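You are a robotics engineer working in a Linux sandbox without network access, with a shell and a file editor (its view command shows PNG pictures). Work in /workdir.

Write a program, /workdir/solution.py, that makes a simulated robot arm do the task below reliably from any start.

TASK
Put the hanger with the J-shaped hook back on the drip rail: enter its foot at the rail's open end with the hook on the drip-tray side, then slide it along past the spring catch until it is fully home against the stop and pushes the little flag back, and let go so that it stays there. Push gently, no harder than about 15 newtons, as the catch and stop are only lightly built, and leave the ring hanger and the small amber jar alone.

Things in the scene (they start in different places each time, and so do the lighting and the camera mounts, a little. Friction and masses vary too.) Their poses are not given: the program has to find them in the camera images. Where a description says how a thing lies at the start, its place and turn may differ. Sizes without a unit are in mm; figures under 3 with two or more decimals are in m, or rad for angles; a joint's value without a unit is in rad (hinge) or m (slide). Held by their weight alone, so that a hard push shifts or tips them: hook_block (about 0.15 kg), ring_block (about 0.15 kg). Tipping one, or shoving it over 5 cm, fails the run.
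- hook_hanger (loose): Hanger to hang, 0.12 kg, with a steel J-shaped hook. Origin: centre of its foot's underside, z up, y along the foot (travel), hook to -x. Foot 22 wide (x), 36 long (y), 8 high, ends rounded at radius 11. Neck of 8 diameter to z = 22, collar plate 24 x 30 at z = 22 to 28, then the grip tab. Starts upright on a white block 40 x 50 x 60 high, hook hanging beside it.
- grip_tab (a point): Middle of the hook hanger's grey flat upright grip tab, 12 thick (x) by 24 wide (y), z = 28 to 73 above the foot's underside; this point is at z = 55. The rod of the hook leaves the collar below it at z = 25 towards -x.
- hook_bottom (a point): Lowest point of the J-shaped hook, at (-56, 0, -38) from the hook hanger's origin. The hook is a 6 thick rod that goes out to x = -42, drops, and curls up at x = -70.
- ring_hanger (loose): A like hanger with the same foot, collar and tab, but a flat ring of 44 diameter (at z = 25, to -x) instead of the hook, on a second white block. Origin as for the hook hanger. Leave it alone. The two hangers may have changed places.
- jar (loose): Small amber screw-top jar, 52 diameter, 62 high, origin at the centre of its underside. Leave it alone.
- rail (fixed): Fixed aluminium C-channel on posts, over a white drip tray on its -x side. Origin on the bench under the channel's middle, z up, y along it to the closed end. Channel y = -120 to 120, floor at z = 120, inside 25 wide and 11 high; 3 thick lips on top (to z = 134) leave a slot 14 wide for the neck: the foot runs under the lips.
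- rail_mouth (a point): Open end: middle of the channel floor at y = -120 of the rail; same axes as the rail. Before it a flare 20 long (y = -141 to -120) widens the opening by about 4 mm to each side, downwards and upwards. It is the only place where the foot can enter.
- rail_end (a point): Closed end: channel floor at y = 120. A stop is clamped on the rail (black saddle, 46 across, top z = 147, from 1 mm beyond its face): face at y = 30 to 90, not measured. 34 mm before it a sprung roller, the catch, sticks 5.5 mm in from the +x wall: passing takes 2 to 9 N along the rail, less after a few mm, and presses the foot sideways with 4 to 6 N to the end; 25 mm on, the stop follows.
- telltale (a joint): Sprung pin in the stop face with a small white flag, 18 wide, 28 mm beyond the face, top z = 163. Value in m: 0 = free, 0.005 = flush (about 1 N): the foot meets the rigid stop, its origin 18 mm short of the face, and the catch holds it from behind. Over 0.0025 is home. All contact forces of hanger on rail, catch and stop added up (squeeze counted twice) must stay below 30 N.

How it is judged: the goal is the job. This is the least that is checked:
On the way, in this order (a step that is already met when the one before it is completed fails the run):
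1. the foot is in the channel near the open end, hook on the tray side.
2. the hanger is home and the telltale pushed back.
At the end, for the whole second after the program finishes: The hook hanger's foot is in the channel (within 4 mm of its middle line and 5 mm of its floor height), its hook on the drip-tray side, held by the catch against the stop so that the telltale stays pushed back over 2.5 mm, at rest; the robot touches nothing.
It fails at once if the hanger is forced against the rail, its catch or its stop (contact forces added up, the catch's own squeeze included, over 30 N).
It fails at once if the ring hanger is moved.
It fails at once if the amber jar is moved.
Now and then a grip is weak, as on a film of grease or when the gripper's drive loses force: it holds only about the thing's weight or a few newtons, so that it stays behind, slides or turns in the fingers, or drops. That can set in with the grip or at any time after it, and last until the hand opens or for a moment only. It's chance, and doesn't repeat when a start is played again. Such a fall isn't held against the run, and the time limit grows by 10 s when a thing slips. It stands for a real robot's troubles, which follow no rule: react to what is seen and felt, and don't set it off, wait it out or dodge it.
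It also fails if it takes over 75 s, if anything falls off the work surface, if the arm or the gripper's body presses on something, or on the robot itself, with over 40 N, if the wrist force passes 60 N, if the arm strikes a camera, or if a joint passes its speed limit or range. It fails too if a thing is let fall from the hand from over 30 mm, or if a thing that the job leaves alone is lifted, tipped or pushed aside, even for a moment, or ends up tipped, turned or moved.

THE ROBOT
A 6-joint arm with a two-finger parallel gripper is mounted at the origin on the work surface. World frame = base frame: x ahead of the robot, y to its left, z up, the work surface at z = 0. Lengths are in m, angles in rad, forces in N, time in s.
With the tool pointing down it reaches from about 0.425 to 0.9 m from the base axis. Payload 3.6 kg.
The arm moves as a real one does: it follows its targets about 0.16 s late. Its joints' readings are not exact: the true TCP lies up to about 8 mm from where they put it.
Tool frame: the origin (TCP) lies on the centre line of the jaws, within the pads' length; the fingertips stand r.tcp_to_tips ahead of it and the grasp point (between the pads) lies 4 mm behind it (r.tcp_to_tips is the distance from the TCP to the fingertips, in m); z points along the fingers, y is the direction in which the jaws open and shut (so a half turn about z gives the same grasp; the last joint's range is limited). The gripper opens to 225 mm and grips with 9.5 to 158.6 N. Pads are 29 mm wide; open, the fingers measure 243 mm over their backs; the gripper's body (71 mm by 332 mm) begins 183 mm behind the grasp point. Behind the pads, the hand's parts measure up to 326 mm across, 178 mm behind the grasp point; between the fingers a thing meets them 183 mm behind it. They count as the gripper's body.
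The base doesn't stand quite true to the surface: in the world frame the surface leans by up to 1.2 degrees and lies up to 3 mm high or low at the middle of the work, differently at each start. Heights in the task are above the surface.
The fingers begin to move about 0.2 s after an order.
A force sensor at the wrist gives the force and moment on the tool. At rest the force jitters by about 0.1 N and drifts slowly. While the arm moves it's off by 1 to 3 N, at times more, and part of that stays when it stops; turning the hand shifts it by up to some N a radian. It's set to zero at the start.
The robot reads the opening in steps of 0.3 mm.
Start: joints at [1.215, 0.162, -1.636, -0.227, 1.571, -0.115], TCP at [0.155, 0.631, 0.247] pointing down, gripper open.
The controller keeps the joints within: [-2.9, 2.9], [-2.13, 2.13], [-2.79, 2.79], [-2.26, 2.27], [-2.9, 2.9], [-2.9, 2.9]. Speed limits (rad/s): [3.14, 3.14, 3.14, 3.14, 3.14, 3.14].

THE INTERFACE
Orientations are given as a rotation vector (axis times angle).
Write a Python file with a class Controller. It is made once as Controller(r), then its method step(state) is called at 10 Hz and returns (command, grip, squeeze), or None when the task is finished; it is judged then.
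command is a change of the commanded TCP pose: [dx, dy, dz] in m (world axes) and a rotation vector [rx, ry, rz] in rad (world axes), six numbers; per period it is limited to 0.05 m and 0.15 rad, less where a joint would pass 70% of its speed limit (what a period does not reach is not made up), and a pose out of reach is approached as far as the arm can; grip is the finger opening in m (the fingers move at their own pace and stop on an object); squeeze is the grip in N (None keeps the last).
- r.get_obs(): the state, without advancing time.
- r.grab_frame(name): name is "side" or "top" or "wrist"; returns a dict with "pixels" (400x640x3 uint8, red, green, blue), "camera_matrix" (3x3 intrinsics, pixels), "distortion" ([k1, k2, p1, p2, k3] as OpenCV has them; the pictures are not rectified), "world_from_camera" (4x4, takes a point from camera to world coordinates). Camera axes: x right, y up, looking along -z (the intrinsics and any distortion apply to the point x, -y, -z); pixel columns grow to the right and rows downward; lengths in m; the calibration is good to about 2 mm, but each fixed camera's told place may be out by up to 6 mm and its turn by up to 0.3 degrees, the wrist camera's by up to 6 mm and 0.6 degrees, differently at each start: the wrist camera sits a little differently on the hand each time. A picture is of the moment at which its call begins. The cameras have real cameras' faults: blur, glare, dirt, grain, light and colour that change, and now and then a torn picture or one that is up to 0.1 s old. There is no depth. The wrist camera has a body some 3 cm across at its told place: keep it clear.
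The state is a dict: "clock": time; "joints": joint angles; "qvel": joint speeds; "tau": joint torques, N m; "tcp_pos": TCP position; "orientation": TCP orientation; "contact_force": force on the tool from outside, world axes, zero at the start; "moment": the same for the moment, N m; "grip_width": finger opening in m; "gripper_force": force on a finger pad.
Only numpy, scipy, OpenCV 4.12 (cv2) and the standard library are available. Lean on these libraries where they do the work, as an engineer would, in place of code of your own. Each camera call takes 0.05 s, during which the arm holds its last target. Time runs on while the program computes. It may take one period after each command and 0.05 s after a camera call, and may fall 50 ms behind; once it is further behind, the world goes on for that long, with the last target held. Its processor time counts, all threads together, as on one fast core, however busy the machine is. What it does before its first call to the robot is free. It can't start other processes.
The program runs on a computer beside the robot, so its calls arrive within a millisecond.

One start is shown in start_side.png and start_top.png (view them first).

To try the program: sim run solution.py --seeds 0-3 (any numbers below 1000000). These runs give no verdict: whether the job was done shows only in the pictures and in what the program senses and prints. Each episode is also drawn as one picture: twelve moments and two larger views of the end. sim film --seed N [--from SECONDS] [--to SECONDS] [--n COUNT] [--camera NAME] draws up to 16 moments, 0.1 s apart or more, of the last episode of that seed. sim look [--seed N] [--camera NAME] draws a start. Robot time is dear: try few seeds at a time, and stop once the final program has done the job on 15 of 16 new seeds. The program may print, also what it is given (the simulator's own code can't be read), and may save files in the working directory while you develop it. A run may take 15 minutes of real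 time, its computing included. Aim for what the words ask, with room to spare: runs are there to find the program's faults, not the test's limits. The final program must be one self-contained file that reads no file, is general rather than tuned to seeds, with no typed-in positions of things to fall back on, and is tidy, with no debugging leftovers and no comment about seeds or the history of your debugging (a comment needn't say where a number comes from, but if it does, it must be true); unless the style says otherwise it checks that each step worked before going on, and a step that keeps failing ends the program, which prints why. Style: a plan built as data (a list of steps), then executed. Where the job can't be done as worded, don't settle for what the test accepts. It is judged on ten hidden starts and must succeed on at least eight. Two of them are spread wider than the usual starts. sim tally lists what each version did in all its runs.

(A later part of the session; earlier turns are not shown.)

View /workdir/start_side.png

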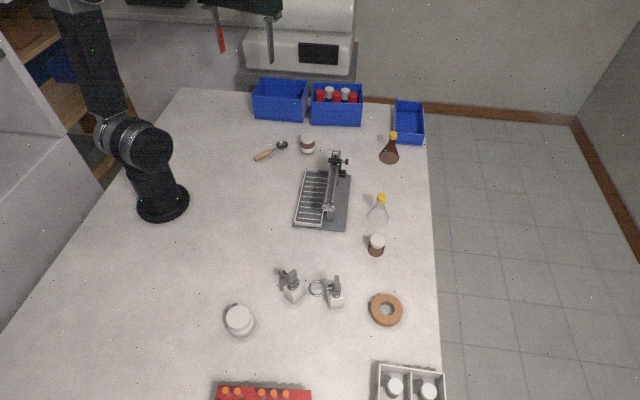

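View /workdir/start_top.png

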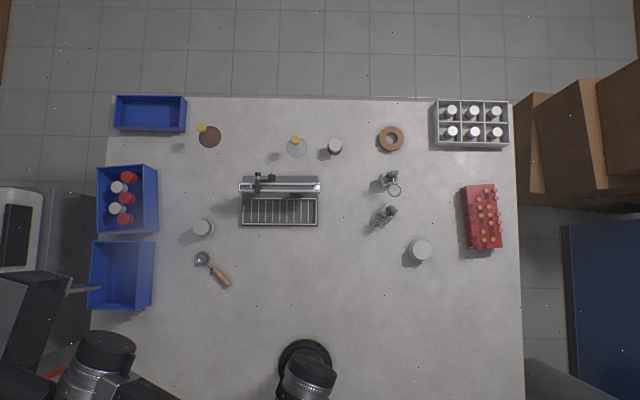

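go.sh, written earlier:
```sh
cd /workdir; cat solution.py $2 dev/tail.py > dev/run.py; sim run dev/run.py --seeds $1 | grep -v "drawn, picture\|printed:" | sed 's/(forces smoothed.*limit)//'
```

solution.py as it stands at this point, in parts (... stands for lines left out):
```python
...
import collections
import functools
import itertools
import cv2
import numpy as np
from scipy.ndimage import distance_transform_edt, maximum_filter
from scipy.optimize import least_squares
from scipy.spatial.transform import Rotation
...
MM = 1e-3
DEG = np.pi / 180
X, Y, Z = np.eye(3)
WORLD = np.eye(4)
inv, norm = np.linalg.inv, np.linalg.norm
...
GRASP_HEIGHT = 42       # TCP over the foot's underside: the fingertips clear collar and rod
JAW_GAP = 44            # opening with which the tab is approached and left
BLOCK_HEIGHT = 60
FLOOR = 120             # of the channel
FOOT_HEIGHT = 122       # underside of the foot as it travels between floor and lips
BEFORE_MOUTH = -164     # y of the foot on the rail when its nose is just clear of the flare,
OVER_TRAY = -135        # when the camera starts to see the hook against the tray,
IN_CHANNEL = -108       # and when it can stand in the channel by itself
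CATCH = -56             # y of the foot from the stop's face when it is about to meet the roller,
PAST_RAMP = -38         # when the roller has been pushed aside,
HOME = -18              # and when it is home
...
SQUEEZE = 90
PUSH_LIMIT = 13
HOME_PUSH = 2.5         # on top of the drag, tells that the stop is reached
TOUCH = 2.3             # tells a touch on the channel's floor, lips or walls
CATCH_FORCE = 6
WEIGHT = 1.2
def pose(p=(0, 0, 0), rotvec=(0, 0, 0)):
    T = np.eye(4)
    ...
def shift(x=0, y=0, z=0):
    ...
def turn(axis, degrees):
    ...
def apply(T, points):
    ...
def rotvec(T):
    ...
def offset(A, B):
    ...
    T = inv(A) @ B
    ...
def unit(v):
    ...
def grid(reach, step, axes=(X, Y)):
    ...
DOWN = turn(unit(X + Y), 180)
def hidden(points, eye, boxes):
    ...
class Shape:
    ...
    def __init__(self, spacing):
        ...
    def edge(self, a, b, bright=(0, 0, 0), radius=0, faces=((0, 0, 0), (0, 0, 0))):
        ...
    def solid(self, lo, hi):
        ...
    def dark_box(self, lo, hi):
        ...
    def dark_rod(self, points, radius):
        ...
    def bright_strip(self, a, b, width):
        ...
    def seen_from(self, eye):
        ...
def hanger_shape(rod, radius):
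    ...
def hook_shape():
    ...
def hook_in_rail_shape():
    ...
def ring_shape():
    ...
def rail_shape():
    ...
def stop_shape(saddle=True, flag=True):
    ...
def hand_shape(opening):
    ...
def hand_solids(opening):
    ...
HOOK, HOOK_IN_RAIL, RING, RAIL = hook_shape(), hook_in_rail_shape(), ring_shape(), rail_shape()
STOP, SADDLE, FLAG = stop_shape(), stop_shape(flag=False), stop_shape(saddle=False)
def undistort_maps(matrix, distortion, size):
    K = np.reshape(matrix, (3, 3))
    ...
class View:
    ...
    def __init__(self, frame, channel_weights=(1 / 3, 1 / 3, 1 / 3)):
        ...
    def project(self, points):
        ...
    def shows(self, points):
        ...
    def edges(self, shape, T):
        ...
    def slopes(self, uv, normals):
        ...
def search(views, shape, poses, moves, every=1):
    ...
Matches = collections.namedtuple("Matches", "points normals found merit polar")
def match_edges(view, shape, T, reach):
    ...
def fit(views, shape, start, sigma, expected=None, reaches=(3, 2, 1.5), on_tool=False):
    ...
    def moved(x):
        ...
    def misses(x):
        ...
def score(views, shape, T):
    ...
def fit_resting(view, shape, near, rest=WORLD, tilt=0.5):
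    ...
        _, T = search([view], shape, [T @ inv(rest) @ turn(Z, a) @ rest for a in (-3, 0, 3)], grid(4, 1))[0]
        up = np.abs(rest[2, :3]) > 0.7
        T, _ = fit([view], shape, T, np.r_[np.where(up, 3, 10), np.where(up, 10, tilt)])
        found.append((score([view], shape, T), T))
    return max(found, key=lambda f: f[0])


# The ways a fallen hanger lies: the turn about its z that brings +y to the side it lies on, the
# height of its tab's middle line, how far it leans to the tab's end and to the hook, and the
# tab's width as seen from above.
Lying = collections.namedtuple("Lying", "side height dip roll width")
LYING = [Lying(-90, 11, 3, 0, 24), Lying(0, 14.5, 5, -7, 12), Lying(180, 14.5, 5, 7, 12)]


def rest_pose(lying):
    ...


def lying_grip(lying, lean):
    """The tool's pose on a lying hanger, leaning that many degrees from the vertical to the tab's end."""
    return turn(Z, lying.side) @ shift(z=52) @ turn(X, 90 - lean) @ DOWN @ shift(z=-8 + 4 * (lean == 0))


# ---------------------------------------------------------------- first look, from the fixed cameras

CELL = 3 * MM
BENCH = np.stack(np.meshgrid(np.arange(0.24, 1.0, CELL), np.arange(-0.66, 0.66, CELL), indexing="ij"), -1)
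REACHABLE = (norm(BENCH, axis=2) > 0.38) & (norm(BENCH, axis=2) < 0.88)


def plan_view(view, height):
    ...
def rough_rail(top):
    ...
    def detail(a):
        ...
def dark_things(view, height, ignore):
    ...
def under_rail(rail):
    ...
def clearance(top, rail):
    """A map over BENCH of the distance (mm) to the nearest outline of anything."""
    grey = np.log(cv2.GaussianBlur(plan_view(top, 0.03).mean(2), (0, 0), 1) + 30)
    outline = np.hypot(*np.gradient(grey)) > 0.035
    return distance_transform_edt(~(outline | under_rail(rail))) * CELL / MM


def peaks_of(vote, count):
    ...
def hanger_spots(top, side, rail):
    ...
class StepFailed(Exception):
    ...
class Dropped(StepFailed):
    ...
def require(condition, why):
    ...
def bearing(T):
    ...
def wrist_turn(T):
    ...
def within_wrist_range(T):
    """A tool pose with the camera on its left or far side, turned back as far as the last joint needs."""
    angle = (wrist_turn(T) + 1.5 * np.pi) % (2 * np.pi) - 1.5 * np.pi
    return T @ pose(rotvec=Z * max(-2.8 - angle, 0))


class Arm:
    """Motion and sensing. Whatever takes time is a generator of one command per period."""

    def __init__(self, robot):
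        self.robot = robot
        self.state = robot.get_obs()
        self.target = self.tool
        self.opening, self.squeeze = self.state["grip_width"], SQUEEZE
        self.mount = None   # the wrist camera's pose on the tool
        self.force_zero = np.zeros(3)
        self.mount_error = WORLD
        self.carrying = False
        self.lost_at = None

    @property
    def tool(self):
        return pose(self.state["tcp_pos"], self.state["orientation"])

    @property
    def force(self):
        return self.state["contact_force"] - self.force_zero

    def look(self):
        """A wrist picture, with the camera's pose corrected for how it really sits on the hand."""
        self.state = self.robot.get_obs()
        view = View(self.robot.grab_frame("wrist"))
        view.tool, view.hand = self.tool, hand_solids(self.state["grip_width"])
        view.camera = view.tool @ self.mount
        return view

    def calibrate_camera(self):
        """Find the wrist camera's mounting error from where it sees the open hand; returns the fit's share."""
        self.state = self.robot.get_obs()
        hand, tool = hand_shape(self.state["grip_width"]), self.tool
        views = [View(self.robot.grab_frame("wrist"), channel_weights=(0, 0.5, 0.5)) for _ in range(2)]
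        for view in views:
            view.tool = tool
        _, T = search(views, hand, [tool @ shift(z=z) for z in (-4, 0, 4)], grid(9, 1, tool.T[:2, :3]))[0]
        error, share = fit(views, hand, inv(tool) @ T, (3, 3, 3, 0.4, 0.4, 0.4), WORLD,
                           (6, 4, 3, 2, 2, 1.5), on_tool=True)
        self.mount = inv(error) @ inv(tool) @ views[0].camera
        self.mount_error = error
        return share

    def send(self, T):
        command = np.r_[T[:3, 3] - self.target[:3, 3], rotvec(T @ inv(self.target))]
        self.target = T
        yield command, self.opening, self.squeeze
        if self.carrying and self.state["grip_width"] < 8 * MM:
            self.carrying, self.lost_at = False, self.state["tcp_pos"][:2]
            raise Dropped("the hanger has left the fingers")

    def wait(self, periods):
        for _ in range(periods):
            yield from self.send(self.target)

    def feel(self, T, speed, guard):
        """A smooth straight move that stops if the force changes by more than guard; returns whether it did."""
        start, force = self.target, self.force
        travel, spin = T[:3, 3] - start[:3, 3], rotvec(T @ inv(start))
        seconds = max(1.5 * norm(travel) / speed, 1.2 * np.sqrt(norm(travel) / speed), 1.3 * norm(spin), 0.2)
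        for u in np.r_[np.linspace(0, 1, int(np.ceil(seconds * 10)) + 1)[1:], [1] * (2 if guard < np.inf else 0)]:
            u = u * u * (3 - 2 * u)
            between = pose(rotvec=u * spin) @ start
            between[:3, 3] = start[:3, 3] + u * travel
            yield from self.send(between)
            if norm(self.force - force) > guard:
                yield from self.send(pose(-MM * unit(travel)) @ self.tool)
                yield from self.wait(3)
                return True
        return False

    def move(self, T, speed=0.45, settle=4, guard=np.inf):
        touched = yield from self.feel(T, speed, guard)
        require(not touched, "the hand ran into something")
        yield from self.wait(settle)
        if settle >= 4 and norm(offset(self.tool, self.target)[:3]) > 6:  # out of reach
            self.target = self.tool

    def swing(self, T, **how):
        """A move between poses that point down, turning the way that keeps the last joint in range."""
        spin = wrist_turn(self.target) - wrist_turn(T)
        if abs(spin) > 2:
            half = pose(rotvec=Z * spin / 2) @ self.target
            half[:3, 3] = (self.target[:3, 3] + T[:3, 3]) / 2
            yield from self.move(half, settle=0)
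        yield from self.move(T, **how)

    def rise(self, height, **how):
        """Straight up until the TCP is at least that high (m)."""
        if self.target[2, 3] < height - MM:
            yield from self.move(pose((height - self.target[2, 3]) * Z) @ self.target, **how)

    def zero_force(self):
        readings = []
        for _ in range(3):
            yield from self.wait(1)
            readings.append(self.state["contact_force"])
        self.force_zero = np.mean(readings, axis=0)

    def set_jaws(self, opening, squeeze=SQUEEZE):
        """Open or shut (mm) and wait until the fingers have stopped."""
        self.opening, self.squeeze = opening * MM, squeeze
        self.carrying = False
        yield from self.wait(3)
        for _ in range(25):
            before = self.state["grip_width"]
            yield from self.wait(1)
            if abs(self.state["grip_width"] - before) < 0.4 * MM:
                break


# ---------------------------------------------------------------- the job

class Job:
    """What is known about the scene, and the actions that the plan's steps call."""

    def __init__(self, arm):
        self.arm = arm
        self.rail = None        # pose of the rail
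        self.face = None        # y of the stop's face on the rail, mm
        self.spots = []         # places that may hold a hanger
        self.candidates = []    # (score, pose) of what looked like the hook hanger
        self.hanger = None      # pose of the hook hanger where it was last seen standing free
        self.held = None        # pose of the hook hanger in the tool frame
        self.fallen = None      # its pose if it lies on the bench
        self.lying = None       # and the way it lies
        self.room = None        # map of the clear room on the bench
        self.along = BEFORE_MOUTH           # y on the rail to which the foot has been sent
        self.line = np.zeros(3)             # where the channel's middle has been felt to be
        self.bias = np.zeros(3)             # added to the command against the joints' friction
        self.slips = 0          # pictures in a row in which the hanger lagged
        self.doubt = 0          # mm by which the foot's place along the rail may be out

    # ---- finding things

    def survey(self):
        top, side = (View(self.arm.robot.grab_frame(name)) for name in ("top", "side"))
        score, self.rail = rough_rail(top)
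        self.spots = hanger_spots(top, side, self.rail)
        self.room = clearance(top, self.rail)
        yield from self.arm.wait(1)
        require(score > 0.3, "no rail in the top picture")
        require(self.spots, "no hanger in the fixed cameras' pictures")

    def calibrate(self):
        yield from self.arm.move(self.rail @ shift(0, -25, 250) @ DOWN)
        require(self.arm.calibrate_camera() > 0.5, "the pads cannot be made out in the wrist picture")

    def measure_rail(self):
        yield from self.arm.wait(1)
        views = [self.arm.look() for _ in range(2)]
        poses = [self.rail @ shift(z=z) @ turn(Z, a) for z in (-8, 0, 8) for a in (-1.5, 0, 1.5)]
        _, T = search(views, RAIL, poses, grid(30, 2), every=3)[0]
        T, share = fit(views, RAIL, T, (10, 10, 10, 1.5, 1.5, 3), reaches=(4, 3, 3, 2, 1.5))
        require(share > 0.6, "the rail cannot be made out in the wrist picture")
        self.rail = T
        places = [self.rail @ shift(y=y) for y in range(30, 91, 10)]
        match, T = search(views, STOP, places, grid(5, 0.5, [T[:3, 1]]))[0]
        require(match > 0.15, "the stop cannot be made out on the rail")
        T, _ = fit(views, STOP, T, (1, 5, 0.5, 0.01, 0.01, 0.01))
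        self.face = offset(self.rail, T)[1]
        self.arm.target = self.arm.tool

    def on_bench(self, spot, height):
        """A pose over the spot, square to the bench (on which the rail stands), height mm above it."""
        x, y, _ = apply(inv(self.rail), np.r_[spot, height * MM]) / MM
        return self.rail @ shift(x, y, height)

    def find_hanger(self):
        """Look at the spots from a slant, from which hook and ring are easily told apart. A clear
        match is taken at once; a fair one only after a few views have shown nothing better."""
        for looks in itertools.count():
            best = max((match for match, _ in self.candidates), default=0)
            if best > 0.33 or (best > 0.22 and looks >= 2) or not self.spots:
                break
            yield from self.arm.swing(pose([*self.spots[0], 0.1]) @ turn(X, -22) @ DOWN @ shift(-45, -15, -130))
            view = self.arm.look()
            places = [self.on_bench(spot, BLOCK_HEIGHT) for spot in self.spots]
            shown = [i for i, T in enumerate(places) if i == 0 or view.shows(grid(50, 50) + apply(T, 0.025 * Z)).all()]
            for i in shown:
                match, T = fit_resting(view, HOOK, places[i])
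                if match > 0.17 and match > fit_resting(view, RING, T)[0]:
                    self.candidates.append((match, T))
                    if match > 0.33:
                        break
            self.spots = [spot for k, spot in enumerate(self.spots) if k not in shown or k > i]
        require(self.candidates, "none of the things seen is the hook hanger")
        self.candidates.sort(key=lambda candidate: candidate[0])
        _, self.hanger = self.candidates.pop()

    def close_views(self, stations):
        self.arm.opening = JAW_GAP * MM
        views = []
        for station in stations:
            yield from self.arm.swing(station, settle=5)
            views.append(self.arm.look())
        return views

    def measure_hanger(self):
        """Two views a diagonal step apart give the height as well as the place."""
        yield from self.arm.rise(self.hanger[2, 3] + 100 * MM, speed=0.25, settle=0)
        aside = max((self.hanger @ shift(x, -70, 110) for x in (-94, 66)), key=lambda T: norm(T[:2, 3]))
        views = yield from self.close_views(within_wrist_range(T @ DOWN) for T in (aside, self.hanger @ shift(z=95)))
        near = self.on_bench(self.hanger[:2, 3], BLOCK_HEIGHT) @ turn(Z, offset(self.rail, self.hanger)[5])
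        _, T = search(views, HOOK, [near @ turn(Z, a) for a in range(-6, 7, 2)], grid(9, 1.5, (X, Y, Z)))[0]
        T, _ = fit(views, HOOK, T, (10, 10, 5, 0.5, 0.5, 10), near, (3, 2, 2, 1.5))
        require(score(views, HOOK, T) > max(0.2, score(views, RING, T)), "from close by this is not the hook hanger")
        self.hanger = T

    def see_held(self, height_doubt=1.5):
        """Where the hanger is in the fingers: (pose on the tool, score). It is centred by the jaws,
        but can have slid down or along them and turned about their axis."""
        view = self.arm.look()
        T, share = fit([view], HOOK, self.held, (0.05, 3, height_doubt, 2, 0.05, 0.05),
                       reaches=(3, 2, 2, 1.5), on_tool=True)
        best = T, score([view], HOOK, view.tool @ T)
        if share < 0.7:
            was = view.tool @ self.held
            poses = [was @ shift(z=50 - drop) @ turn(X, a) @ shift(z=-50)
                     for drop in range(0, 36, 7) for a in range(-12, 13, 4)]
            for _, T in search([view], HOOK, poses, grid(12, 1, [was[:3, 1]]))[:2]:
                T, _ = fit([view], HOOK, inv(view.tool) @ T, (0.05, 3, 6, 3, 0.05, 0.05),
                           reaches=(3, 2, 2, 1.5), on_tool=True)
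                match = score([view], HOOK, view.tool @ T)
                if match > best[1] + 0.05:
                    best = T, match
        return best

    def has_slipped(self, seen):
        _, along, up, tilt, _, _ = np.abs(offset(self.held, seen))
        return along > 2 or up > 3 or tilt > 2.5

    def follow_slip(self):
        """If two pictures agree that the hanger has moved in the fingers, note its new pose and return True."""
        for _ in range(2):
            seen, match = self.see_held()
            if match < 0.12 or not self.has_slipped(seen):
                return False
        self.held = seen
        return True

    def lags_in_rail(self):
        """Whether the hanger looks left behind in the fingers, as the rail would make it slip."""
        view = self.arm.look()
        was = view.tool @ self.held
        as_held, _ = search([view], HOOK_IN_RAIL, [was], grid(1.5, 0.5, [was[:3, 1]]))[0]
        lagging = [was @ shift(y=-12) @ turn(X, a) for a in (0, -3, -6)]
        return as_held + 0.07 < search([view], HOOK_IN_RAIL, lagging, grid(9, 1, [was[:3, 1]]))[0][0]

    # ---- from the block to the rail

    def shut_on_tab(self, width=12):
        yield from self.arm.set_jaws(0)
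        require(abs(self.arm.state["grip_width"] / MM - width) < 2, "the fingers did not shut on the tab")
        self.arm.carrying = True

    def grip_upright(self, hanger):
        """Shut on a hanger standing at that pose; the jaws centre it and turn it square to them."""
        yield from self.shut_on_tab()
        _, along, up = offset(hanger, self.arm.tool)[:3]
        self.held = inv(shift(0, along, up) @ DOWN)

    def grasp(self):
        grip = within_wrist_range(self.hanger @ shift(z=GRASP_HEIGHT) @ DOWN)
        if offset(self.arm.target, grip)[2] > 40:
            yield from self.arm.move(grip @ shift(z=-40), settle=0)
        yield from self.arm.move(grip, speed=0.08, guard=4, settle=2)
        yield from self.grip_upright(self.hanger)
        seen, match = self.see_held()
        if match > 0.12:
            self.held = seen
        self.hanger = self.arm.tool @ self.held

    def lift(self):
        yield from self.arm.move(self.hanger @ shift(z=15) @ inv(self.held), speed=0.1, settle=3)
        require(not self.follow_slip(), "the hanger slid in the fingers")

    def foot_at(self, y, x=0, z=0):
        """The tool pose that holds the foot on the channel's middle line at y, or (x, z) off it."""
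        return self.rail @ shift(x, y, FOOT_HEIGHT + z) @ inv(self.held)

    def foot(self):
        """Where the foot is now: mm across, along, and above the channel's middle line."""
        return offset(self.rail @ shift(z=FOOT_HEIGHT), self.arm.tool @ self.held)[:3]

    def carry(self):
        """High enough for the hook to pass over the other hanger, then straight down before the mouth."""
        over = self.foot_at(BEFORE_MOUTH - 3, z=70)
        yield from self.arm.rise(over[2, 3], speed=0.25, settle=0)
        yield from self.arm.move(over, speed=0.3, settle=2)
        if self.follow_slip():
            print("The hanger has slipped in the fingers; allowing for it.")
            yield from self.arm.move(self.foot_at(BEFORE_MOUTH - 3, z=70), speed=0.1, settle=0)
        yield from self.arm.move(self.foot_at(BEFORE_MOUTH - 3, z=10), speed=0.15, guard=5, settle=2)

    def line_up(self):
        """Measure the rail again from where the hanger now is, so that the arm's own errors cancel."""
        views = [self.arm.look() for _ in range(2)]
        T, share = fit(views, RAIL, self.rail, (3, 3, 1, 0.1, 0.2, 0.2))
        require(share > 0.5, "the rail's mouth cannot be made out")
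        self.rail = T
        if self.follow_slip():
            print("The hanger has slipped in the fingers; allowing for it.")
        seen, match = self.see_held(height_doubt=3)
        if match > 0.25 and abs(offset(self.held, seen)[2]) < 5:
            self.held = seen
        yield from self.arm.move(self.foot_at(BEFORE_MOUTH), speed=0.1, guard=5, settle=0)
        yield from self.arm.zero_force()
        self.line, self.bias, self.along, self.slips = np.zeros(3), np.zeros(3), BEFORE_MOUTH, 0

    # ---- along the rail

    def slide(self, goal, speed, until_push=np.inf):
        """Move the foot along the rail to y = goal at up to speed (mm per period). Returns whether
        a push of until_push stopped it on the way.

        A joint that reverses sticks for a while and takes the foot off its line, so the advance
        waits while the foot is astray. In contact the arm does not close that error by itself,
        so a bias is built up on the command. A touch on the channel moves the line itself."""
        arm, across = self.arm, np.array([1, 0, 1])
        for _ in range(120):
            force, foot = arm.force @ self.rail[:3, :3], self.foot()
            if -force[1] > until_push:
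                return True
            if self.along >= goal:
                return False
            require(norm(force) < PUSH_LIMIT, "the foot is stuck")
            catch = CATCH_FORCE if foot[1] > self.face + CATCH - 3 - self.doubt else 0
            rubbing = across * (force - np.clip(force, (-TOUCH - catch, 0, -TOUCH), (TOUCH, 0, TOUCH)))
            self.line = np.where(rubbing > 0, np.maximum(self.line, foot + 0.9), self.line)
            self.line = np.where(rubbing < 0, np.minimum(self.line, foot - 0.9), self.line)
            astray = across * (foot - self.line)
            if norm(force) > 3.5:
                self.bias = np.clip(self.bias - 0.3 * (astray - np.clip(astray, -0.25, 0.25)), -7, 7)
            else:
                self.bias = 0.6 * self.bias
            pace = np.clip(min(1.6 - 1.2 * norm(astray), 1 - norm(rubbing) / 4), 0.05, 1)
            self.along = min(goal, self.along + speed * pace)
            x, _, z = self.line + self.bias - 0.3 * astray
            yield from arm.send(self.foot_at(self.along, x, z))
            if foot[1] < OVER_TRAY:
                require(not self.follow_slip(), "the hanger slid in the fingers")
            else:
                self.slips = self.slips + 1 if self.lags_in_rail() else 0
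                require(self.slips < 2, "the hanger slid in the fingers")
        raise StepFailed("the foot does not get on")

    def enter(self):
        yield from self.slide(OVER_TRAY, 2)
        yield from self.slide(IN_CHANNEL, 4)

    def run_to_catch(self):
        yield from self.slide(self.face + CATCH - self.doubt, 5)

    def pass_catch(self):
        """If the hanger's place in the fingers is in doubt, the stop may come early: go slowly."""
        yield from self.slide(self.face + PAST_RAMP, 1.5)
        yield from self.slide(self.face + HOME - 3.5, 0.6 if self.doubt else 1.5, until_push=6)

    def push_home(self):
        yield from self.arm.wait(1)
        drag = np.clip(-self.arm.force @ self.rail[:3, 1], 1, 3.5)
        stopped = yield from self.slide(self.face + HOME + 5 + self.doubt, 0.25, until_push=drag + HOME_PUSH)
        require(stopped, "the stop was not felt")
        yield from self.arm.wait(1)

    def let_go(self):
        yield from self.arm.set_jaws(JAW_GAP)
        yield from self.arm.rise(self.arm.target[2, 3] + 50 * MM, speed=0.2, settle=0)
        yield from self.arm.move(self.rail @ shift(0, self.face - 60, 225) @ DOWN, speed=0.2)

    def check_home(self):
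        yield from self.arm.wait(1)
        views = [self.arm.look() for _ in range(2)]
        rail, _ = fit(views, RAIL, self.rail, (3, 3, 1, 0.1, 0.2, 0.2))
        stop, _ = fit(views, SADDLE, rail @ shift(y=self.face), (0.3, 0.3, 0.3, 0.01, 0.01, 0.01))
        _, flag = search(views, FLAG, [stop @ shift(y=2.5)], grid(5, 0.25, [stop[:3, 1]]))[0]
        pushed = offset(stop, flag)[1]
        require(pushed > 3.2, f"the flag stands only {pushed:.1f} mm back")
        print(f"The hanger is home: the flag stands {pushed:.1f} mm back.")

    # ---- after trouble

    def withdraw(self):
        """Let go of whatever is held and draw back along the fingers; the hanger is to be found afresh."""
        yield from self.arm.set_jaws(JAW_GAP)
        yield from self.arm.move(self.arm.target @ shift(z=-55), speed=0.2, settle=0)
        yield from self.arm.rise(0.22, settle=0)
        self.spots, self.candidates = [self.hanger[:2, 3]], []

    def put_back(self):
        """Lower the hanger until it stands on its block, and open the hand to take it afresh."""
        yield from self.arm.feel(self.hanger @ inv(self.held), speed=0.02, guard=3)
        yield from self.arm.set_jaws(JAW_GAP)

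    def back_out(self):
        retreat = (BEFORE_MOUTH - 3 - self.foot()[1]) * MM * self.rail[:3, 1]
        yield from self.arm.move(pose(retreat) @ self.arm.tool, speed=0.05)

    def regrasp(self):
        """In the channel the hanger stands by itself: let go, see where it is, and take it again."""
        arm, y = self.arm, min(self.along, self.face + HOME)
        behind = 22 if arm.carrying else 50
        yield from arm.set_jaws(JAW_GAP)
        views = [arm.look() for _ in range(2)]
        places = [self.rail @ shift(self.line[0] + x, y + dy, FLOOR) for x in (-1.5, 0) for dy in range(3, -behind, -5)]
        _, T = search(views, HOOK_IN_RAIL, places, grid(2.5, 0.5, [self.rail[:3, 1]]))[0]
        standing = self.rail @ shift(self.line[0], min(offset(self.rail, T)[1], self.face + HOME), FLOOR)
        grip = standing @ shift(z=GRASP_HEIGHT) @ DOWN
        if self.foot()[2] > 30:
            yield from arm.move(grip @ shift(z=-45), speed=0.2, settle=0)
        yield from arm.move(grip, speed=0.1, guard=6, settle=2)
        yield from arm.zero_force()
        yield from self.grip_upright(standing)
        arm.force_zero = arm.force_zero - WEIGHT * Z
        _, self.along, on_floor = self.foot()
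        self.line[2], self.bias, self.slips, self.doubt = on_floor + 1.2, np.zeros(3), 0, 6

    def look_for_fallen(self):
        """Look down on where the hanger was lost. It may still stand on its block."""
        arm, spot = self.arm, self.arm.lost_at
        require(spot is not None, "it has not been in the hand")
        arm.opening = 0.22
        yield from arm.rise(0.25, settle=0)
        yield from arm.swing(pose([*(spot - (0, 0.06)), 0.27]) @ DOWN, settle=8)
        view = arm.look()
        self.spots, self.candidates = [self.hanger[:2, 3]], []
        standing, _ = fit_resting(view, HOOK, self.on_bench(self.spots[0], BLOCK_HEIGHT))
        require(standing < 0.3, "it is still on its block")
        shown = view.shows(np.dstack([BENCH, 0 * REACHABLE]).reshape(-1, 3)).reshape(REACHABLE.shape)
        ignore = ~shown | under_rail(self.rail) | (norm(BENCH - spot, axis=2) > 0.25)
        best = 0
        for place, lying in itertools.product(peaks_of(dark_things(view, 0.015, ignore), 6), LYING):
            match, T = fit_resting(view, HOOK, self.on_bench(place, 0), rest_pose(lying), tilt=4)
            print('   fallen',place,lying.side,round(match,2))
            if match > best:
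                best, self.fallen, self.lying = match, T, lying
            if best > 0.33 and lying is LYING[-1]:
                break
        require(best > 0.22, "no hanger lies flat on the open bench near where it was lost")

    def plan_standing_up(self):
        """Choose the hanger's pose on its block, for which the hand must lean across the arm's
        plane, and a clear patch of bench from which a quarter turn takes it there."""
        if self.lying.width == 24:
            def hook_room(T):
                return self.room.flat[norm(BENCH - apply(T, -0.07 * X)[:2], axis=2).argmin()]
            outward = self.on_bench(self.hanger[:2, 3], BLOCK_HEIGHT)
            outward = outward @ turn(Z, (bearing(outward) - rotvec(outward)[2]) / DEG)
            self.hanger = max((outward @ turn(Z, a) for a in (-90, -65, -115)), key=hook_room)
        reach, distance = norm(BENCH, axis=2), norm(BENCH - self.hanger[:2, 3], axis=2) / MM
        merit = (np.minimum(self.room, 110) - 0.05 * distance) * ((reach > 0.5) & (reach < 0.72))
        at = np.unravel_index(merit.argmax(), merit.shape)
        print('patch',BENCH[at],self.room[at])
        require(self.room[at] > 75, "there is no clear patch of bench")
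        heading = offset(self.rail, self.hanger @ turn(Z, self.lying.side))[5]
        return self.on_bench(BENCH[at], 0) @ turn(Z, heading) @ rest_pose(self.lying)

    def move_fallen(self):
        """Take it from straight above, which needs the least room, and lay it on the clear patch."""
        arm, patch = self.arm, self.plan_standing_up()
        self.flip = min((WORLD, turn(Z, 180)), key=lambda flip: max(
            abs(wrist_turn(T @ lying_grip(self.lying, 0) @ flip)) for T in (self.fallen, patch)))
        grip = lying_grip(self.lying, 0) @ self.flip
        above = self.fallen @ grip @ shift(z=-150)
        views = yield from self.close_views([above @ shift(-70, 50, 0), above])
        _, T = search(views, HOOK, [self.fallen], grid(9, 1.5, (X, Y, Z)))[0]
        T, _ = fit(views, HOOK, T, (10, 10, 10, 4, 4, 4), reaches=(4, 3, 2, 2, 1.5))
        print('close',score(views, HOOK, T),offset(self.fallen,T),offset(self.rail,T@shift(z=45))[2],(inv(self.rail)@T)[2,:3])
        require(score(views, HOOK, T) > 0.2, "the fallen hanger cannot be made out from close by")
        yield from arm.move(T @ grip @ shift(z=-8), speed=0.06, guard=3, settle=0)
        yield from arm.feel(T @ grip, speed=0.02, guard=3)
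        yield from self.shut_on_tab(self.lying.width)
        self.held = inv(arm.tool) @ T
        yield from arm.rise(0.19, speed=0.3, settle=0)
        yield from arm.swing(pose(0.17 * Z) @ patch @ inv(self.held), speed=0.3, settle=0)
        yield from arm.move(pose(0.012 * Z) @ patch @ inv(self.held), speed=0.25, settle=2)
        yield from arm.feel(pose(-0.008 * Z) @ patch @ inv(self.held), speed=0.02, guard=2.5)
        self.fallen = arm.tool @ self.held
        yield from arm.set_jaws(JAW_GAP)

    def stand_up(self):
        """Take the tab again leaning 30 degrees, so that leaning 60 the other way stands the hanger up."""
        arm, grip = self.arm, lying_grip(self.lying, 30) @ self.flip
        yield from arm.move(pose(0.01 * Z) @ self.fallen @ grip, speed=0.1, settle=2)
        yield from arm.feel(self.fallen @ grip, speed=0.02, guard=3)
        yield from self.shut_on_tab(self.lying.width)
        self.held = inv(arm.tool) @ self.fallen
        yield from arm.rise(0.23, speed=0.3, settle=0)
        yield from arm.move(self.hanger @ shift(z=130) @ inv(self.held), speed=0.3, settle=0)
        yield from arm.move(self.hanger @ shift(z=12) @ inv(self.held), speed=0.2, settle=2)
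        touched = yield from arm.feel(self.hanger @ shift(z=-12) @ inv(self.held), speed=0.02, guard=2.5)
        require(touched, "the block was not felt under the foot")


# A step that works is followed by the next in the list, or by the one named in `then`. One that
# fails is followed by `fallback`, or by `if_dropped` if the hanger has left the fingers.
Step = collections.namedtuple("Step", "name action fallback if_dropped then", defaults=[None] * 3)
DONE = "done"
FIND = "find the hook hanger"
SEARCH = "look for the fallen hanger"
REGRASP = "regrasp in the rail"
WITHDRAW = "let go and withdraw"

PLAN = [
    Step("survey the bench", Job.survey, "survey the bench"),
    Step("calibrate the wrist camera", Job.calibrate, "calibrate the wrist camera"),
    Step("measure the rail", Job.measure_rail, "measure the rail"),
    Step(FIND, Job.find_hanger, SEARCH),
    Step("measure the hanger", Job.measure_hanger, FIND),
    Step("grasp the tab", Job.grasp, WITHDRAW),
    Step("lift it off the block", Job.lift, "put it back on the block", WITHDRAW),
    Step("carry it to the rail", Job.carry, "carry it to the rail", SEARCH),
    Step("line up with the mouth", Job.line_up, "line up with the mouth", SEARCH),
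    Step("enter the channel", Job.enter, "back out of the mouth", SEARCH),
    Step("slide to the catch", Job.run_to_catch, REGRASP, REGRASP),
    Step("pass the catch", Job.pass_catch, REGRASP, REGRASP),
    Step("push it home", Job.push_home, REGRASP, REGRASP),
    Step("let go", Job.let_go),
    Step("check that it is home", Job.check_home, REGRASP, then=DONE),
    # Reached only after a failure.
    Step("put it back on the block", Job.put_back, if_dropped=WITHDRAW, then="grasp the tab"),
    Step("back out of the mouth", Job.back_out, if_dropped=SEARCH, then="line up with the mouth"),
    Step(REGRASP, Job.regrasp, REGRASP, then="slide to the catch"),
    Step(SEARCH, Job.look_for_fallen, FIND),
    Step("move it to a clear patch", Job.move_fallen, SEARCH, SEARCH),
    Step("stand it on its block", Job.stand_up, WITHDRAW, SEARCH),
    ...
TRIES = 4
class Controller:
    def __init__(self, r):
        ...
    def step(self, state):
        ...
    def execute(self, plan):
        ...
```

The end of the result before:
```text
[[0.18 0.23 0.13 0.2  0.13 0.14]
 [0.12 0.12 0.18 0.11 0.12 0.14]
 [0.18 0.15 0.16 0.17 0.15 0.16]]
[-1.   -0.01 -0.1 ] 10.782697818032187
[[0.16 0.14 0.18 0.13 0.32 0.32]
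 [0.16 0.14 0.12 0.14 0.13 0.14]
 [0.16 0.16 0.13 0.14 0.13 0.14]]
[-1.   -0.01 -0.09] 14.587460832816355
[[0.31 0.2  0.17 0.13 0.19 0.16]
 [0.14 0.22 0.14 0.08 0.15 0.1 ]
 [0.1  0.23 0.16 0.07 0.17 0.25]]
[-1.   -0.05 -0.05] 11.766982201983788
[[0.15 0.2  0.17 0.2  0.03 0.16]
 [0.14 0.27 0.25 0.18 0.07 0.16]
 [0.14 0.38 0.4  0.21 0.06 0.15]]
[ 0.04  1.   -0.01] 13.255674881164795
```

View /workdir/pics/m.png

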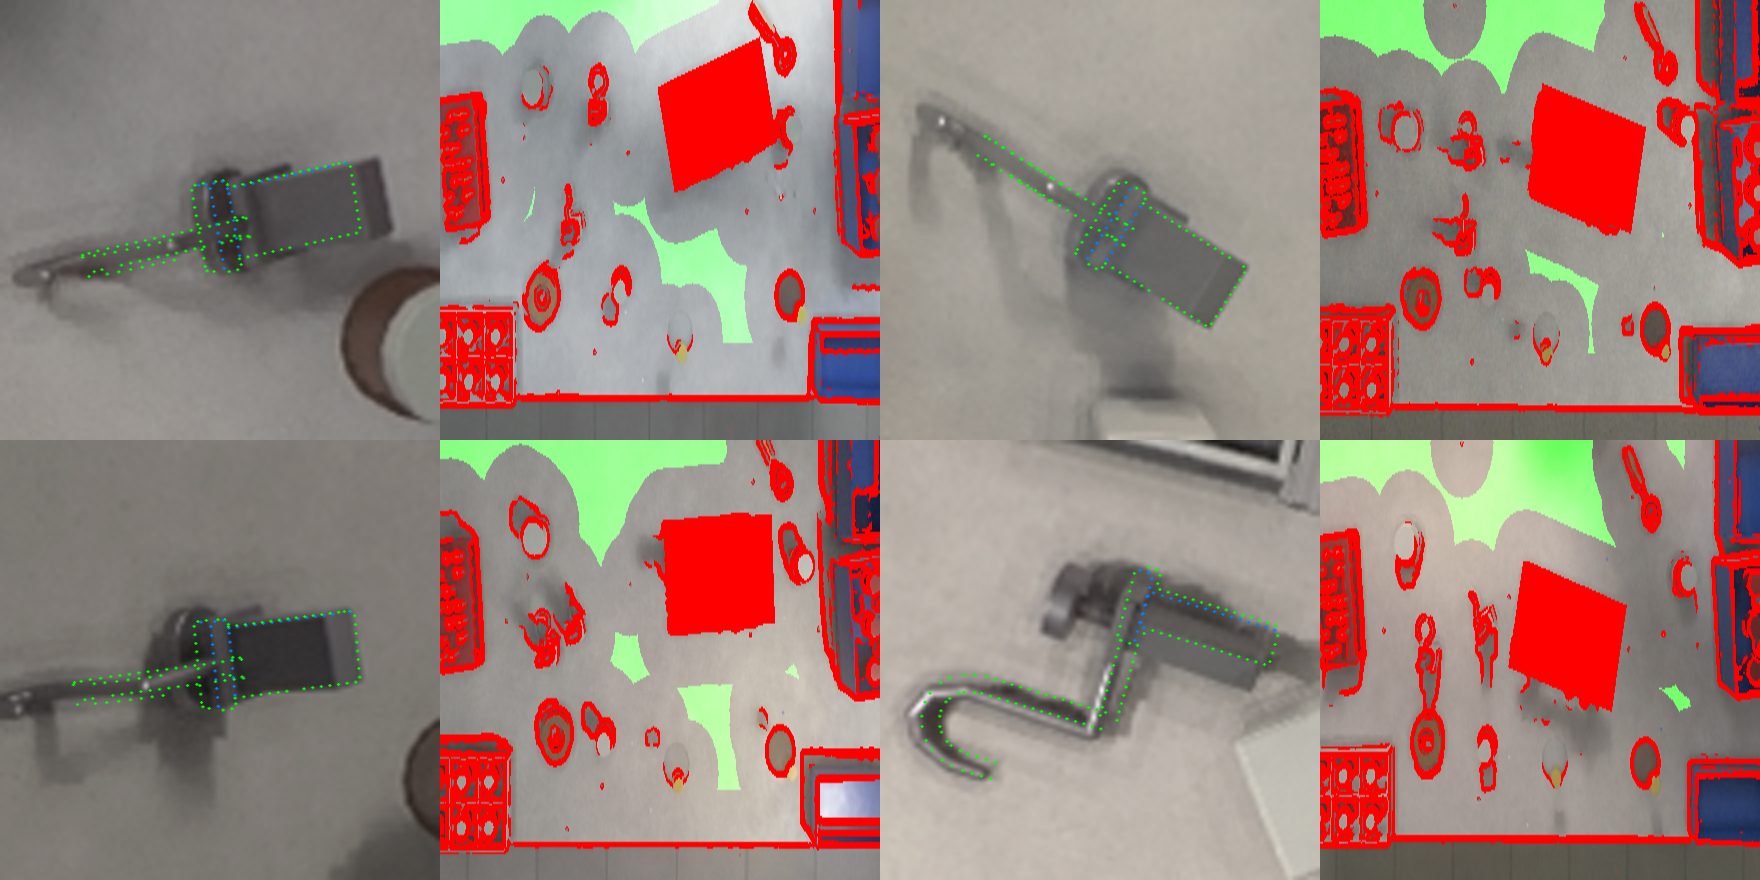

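```bash
cd /workdir; python3 - <<'E'
s=open('solution.py').read()
def rep(a,b):
    global s
    assert s.count(a)>=1,a
    s=s.replace(a,b)
def between(a,b,new):
    global s
    i=s.index(a);j=s.index(b,i) if b else len(s);s=s[:i]+new+s[j:]
between("# The ways a fallen hanger lies","# ---------------------------------------------------------------- first look",'''# The ways a fallen hanger comes to rest: its pose about the place on the bench under its tab, the
# tool's pose on it for picking it up, the width so gripped, and any second grip needed to stand it up.
Rest = collections.namedtuple("Rest", "pose grip width regrip")


def on_its_side(side):
    """Lying on its +y (side = 1) or -y side: taken from straight above, which needs the least room,
    then again leaning 30 degrees, so that leaning 60 the other way stands it up."""
    return Rest(shift(z=14) @ turn(X, -94 * side) @ turn(Z, -5 * side) @ shift(z=-45),
                shift(z=52) @ turn(X, 90 * side) @ DOWN @ shift(z=-4), 12,
                shift(z=52) @ turn(X, 60 * side) @ DOWN @ shift(z=-8))


PROPPED_ON_HOOK = Rest(shift(z=44) @ turn(Y, 31) @ shift(z=-45),
                       shift(z=49) @ turn(Y, -15) @ turn(Z, -90) @ DOWN, 24, None)
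RESTS = [PROPPED_ON_HOOK, on_its_side(1), on_its_side(-1)]


''')
rep('''    grey = np.log(cv2.GaussianBlur(plan_view(top, 0.03).mean(2), (0, 0), 1) + 30)
    outline = np.hypot(*np.gradient(grey)) > 0.035''','''    grey = np.log(cv2.medianBlur(plan_view(top, 0.03).mean(2), 5) + 30)
    outline = np.hypot(*np.gradient(cv2.GaussianBlur(grey, (0, 0), 1))) > 0.03''')
rep("        self.lying = None       # and the way it lies\n","        self.rest = None        # and the way it rests there\n        self.flip = WORLD       # which of the two like grips on it suits the last joint\n")
between("        best = 0\n        for place, lying","# A step that works",'''        best = 0
        for place in peaks_of(dark_things(view, 0.025, ignore), 6):
            for rest in RESTS:
                match, T = fit_resting(view, HOOK, self.on_bench(place, 0), rest.pose, tilt=4)
                print('   fallen',place,RESTS.index(rest) if 0 else rest.width,round(match,2))
                if match > best:
                    best, self.fallen, self.rest = match, T, rest
            if best > 0.35:
                break
        require(best > 0.25, "no hanger rests on the open bench near where it was lost")

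    def clear_patch(self):
        """A pose on clear bench from which a quarter turn stands a lying hanger as it stood on its block."""
        reach, distance = norm(BENCH, axis=2), norm(BENCH - self.hanger[:2, 3], axis=2) / MM
        merit = (np.minimum(self.room, 110) - 0.05 * distance) * ((reach > 0.5) & (reach < 0.72))
        at = np.unravel_index(merit.argmax(), merit.shape)
        print('patch',BENCH[at],self.room[at])
        require(self.room[at] > 70, "there is no clear patch of bench")
        return self.on_bench(BENCH[at], 0) @ turn(Z, offset(self.rail, self.hanger)[5]) @ self.rest.pose

    def grip_fallen(self, grip):
        """Close in slowly, as a fingertip may meet the bench, and shut on the tab."""
        yield from self.arm.feel(self.fallen @ grip @ self.flip, speed=0.02, guard=3)
        yield from self.shut_on_tab(self.rest.width)
        self.held = inv(self.arm.tool) @ self.fallen

    def pick_up_fallen(self):
        goal = self.hanger if self.rest.regrip is None else self.clear_patch()
        self.flip = min((WORLD, turn(Z, 180)), key=lambda flip: max(
            abs(wrist_turn(T @ self.rest.grip @ flip)) for T in (self.fallen, goal)))
        grip = self.rest.grip @ self.flip
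        above = pose((0.155 - (self.fallen @ grip)[2, 3]) * Z) @ self.fallen @ grip
        views = yield from self.close_views([pose(0.03 * Z) @ above @ shift(-70, 50, 0), above])
        _, T = search(views, HOOK, [self.fallen], grid(9, 1.5, (X, Y, Z)))[0]
        T, _ = fit(views, HOOK, T, (10, 10, 10, 4, 4, 4), reaches=(4, 3, 2, 2, 1.5))
        print('close',score(views, HOOK, T),offset(self.fallen,T),offset(self.rail,T@shift(z=45))[2],(inv(self.rail)@T)[2,:3])
        require(score(views, HOOK, T) > 0.2, "the fallen hanger cannot be made out from close by")
        self.fallen = T
        yield from self.arm.move(pose(0.008 * Z) @ T @ grip, speed=0.06, guard=3, settle=0)
        yield from self.grip_fallen(self.rest.grip)
        yield from self.arm.rise(0.22, speed=0.3, settle=0)

    def change_grip(self):
        """A hanger that lay on its side is laid on a clear patch and taken again at a slant."""
        if self.rest.regrip is None:
            return
        arm, down = self.arm, self.clear_patch() @ inv(self.held)
        yield from arm.swing(pose(0.19 * Z) @ down, speed=0.3, settle=0)
        yield from arm.move(pose(0.012 * Z) @ down, speed=0.25, settle=2)
        yield from arm.feel(pose(-0.008 * Z) @ down, speed=0.02, guard=2.5)
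        self.fallen = arm.tool @ self.held
        yield from arm.set_jaws(JAW_GAP)
        yield from arm.move(pose(0.01 * Z) @ self.fallen @ self.rest.regrip @ self.flip, speed=0.1, settle=2)
        yield from self.grip_fallen(self.rest.regrip)
        yield from arm.rise(0.23, speed=0.3, settle=0)

    def stand_up(self):
        arm = self.arm
        yield from arm.swing(self.hanger @ shift(z=130) @ inv(self.held), speed=0.3, settle=0)
        yield from arm.move(self.hanger @ shift(z=12) @ inv(self.held), speed=0.2, settle=2)
        touched = yield from arm.feel(self.hanger @ shift(z=-12) @ inv(self.held), speed=0.02, guard=2.5)
        require(touched, "the block was not felt under the foot")


''')
rep('''    Step("move it to a clear patch", Job.move_fallen, SEARCH, SEARCH),
''','''    Step("pick it up from the bench", Job.pick_up_fallen, SEARCH, SEARCH),
    Step("change the grip", Job.change_grip, SEARCH, SEARCH),
''')
rep('''        arm.opening = 0.22
        yield from arm.rise(0.25, settle=0)
''','''        yield from arm.rise(0.25, settle=0)
        arm.opening = 0.22
''')
open('solution.py','w').write(s)
E
bash dev/go.sh 1-4 dev/drop.py | cut -c1-500 | sed 's/array//g; s/survey@0.0 calibr@... measur@... //'
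```

```text
seed 1: ran (67.6 s, 5.25 s of it while the program computed)
  peaks : {'wrist_N': 13.84, 'joint_speed': 0.4}
    16.5 s, carry it to the rail: the hanger has left the fingers.
       fallen [ 0.43 -0.21] 24 0.18
       fallen [ 0.43 -0.21] 12 0.25
       fallen [ 0.43 -0.21] 12 0.22
       fallen [0.62 0.02] 24 0.33
       fallen [0.62 0.02] 12 0.12
       fallen [0.62 0.02] 12 0.13
       fallen [0.57 0.04] 24 0.23
       fallen [0.57 0.04] 12 0.14
       fallen [0.57 0.04] 12 0.13
       fallen [0.67 0.02] 24 0.32
       fallen [0.67 0.02] 12 0.13
       fallen [0.67 0.02] 12 0.09
       fallen [ 0.46 -0.18] 24 0.14
       fallen [ 0.46 -0.18] 12 0.25
       fallen [ 0.46 -0.18] 12 0.26
       fallen [ 0.72 -0.13] 24 0.11
       fallen [ 0.72 -0.13] 12 0.16
       fallen [ 0.72 -0.13] 12 0.2
    close 0.34383776543443356 [-3.04 -1.48  1.71 -0.61  0.2   2.45] 45.23476497660065 [-0.51  0.02  0.86]
    The hanger is home: the flag stands 5.5 mm back.
    ID 81978 | max|F| (([-5.56, -6.31, -1.08]), ([0.36, 0.44, 0.81]), ([0., 0., 0.])) | find t@3.3 measur@7.4 grasp @10.0 lift i@12.3 carry @13.2 look f@16.5 pick i@18.1 change@30.5 stand @30.5 let go@34.8 find t@36.6 measur@39.0 grasp @41.7 lift i@44.0 carry @44.8 line u@48.8 enter @50.0 slide @54.0 pass t@57.0 push i@61.2 let go@63.7 check @66.0
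seed 2: ran (67.15 s, 4.25 s of it while the program computed)
  peaks : {'wrist_N': 15.91, 'joint_speed': 0.47}
    13.7 s, carry it to the rail: the hanger has left the fingers.
       fallen [ 0.76 -0.15] 24 0.11
       fallen [ 0.76 -0.15] 12 0.19
       fallen [ 0.76 -0.15] 12 0.16
       fallen [ 0.5  -0.21] 24 0.21
       fallen [ 0.5  -0.21] 12 0.15
       fallen [ 0.5  -0.21] 12 0.13
       fallen [ 0.57 -0.12] 24 0.15
       fallen [ 0.57 -0.12] 12 0.15
       fallen [ 0.57 -0.12] 12 0.14
       fallen [ 0.66 -0.14] 24 0.32
       fallen [ 0.66 -0.14] 12 0.15
       fallen [ 0.66 -0.14] 12 0.15
       fallen [ 0.62 -0.13] 24 0.31
       fallen [ 0.62 -0.13] 12 0.13
       fallen [ 0.62 -0.13] 12 0.15
       fallen [ 0.63 -0.26] 24 0.15
       fallen [ 0.63 -0.26] 12 0.13
       fallen [ 0.63 -0.26] 12 0.16
    close 0.4140645277680737 [-1.14 -0.3   5.25  0.28 -1.63  0.44] 48.3113824815078 [-0.51  0.02  0.86]
    41.7 s, lift it off the block: the hanger slid in the fingers.
    The hanger is home: the flag stands 5.5 mm back.
    ID 62644 | max|F| (([-5.85, -5.23, -0.53]), ([0.4 , 0.73, 1.41]), ([0., 0., 0.])) | find t@3.5 measur@5.1 grasp @8.0 lift i@10.2 carry @11.1 look f@13.7 pick i@15.3 change@27.8 stand @27.8 let go@31.4 find t@33.2 measur@35.8 grasp @38.5 lift i@40.8 put it@41.7 grasp @43.0 lift i@44.5 carry @45.4 line u@49.0 enter @50.1 slide @54.0 pass t@57.5 push i@61.0 let go@63.4 check @65.7
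seed 3: ran (73.77 s, 6.02 s of it while the program computed)
  peaks : {'wrist_N': 15.7, 'joint_speed': 0.42}
    18.7 s, carry it to the rail: the hanger has left the fingers.
       fallen [ 0.64 -0.04] 24 0.4
       fallen [ 0.64 -0.04] 12 0.16
       fallen [ 0.64 -0.04] 12 0.12
    close 0.32193102167305376 [-3.64  0.47  7.92  0.3  -1.32  0.8 ] 49.18337681579429 [-0.51  0.    0.86]
    40.1 s, measure the hanger: from close by this is not the hook hanger.
    40.1 s, find the hook hanger: none of the things seen is the hook hanger.
       fallen [ 0.75 -0.01] 24 0.13
       fallen [ 0.75 -0.01] 12 0.11
       fallen [ 0.75 -0.01] 12 0.09
       fallen [ 0.74 -0.13] 24 0.21
       fallen [ 0.74 -0.13] 12 0.15
       fallen [ 0.74 -0.13] 12 0.2
       fallen [ 0.53 -0.22] 24 0.0
       fallen [ 0.53 -0.22] 12 0.07
       fallen [ 0.53 -0.22] 12 0.19
       fallen [ 0.44 -0.02] 24 0.2
       fallen [ 0.44 -0.02] 12 0.13
       fallen [ 0.44 -0.02] 12 0.24
       fallen [ 0.7  -0.19] 24 0.01
       fallen [ 0.7  -0.19] 12 0.2
       fallen [ 0.7  -0.19] 12 0.1
       fallen [ 0.56 -0.2 ] 24 0.16
       fallen [ 0.56 -0.2 ] 12 0.23
       fallen [ 0.56 -0.2 ] 12 0.2
    42.6 s, look for the fallen hanger: no hanger rests on the open bench near where it was lost.
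    The hanger is home: the flag stands 5.5 mm back.
    ID 43403 | max|F| (([-6.16, -5.59, -0.57]), ([0.31, 0.62, 0.93]), ([0., 0., 0.])) | find t@3.3 measur@8.7 grasp @12.7 lift i@14.9 carry @15.8 look f@18.7 pick i@20.3 change@29.2 stand @29.2 let go@32.9 find t@34.7 measur@37.0 find t@40.1 look f@40.1 find t@42.6 measur@46.5 grasp @49.2 lift i@51.4 carry @52.3 line u@56.0 enter @57.1 slide @60.3 pass t@63.3 push i@66.8 let go@69.9 check @72.2
seed 4: stopped at 75.00 s: out of time (75.0 s, 10.34 s of it while the program computed)
  peaks : {'wrist_N': 8.07, 'joint_speed': 0.7}
    13.6 s, carry it to the rail: the hanger has left the fingers.
       fallen [ 0.58 -0.13] 24 0.19
       fallen [ 0.58 -0.13] 12 0.19
       fallen [ 0.58 -0.13] 12 0.21
       fallen [ 0.66 -0.05] 24 0.18
       fallen [ 0.66 -0.05] 12 0.13
       fallen [ 0.66 -0.05] 12 0.31
       fallen [ 0.62 -0.15] 24 0.15
       fallen [ 0.62 -0.15] 12 0.17
       fallen [ 0.62 -0.15] 12 0.21
       fallen [ 0.37 -0.21] 24 0.08
       fallen [ 0.37 -0.21] 12 0.06
       fallen [ 0.37 -0.21] 12 0.05
       fallen [ 0.77 -0.13] 24 0.1
       fallen [ 0.77 -0.13] 12 0.16
       fallen [ 0.77 -0.13] 12 0.2
       fallen [ 0.62 -0.1 ] 24 0.18
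       fallen [ 0.62 -0.1 ] 12 0.13
       fallen [ 0.62 -0.1 ] 12 0.18
    patch [ 0.3 -0.4] 111.32385189167684
    close 0.23175928020623818 [ 1.09 14.35 -3.74  1.94  1.94  6.11] 31.349560449672936 [0.15 0.99 0.04]
    patch [ 0.3 -0.4] 111.32385189167684
    41.4 s, stand it on its block: the block was not felt under the foot.
    47.9 s, find the hook hanger: none of the things seen is the hook hanger.
       fallen [ 0.56 -0.08] 24 0.34
       fallen [ 0.56 -0.08] 12 0.28
       fallen [ 0.56 -0.08] 12 0.14
       fallen [ 0.53 -0.13] 24 0.21
       fallen [ 0.53 -0.13] 12 0.18
       fallen [ 0.53 -0.13] 12 0.19
       fallen [ 0.35 -0.21] 24 0.15
       fallen [ 0.35 -0.21] 12 0.09
       fallen [ 0.35 -0.21] 12 0.0
       fallen [ 0.75 -0.21] 24 0.01
       fallen [ 0.75 -0.21] 12 0.13
       fallen [ 0.75 -0.21] 12 0.02
       fallen [ 0.77 -0.13] 24 0.12
       fallen [ 0.77 -0.13] 12 0.18
       fallen [ 0.77 -0.13] 12 0.22
       fallen [ 0.58 -0.13] 24 0.21
       fallen [ 0.58 -0.13] 12 0.17
       fallen [ 0.58 -0.13] 12 0.19
    close 0.04778944629401913 [-12.09   1.6    3.98  -1.47  -1.31   1.03] 52.56246445768141 [-0.51  0.    0.86]
    59.1 s, pick it up from the bench: the fallen hanger cannot be made out from close by.
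       fallen [ 0.56 -0.08] 24 0.34
       fallen [ 0.56 -0.08] 12 0.29
       fallen [ 0.56 -0.08] 12 0.14
       fallen [ 0.35 -0.21] 24 0.06
       fallen [ 0.35 -0.21] 12 0.11
       fallen [ 0.35 -0.21] 12 0.01
       fallen [ 0.53 -0.14] 24 0.21
       fallen [ 0.53 -0.14] 12 0.14
       fallen [ 0.53 -0.14] 12 0.18
       fallen [ 0.75 -0.21] 24 0.04
       fallen [ 0.75 -0.21] 12 0.13
       fallen [ 0.75 -0.21] 12 0.03
       fallen [ 0.58 -0.14] 24 0.21
       fallen [ 0.58 -0.14] 12 0.2
       fallen [ 0.58 -0.14] 12 0.2
       fallen [ 0.77 -0.13] 24 0.11
       fallen [ 0.77 -0.13] 12 0.16
       fallen [ 0.77 -0.13] 12 0.23
    close 0.03648997113452629 [12.77  6.12 -6.57  1.02 -1.79  0.31] 30.430570036452682 [-0.51  0.03  0.86]
    74.2 s, pick it up from the bench: the fallen hanger cannot be made out from close by.
4 run
```

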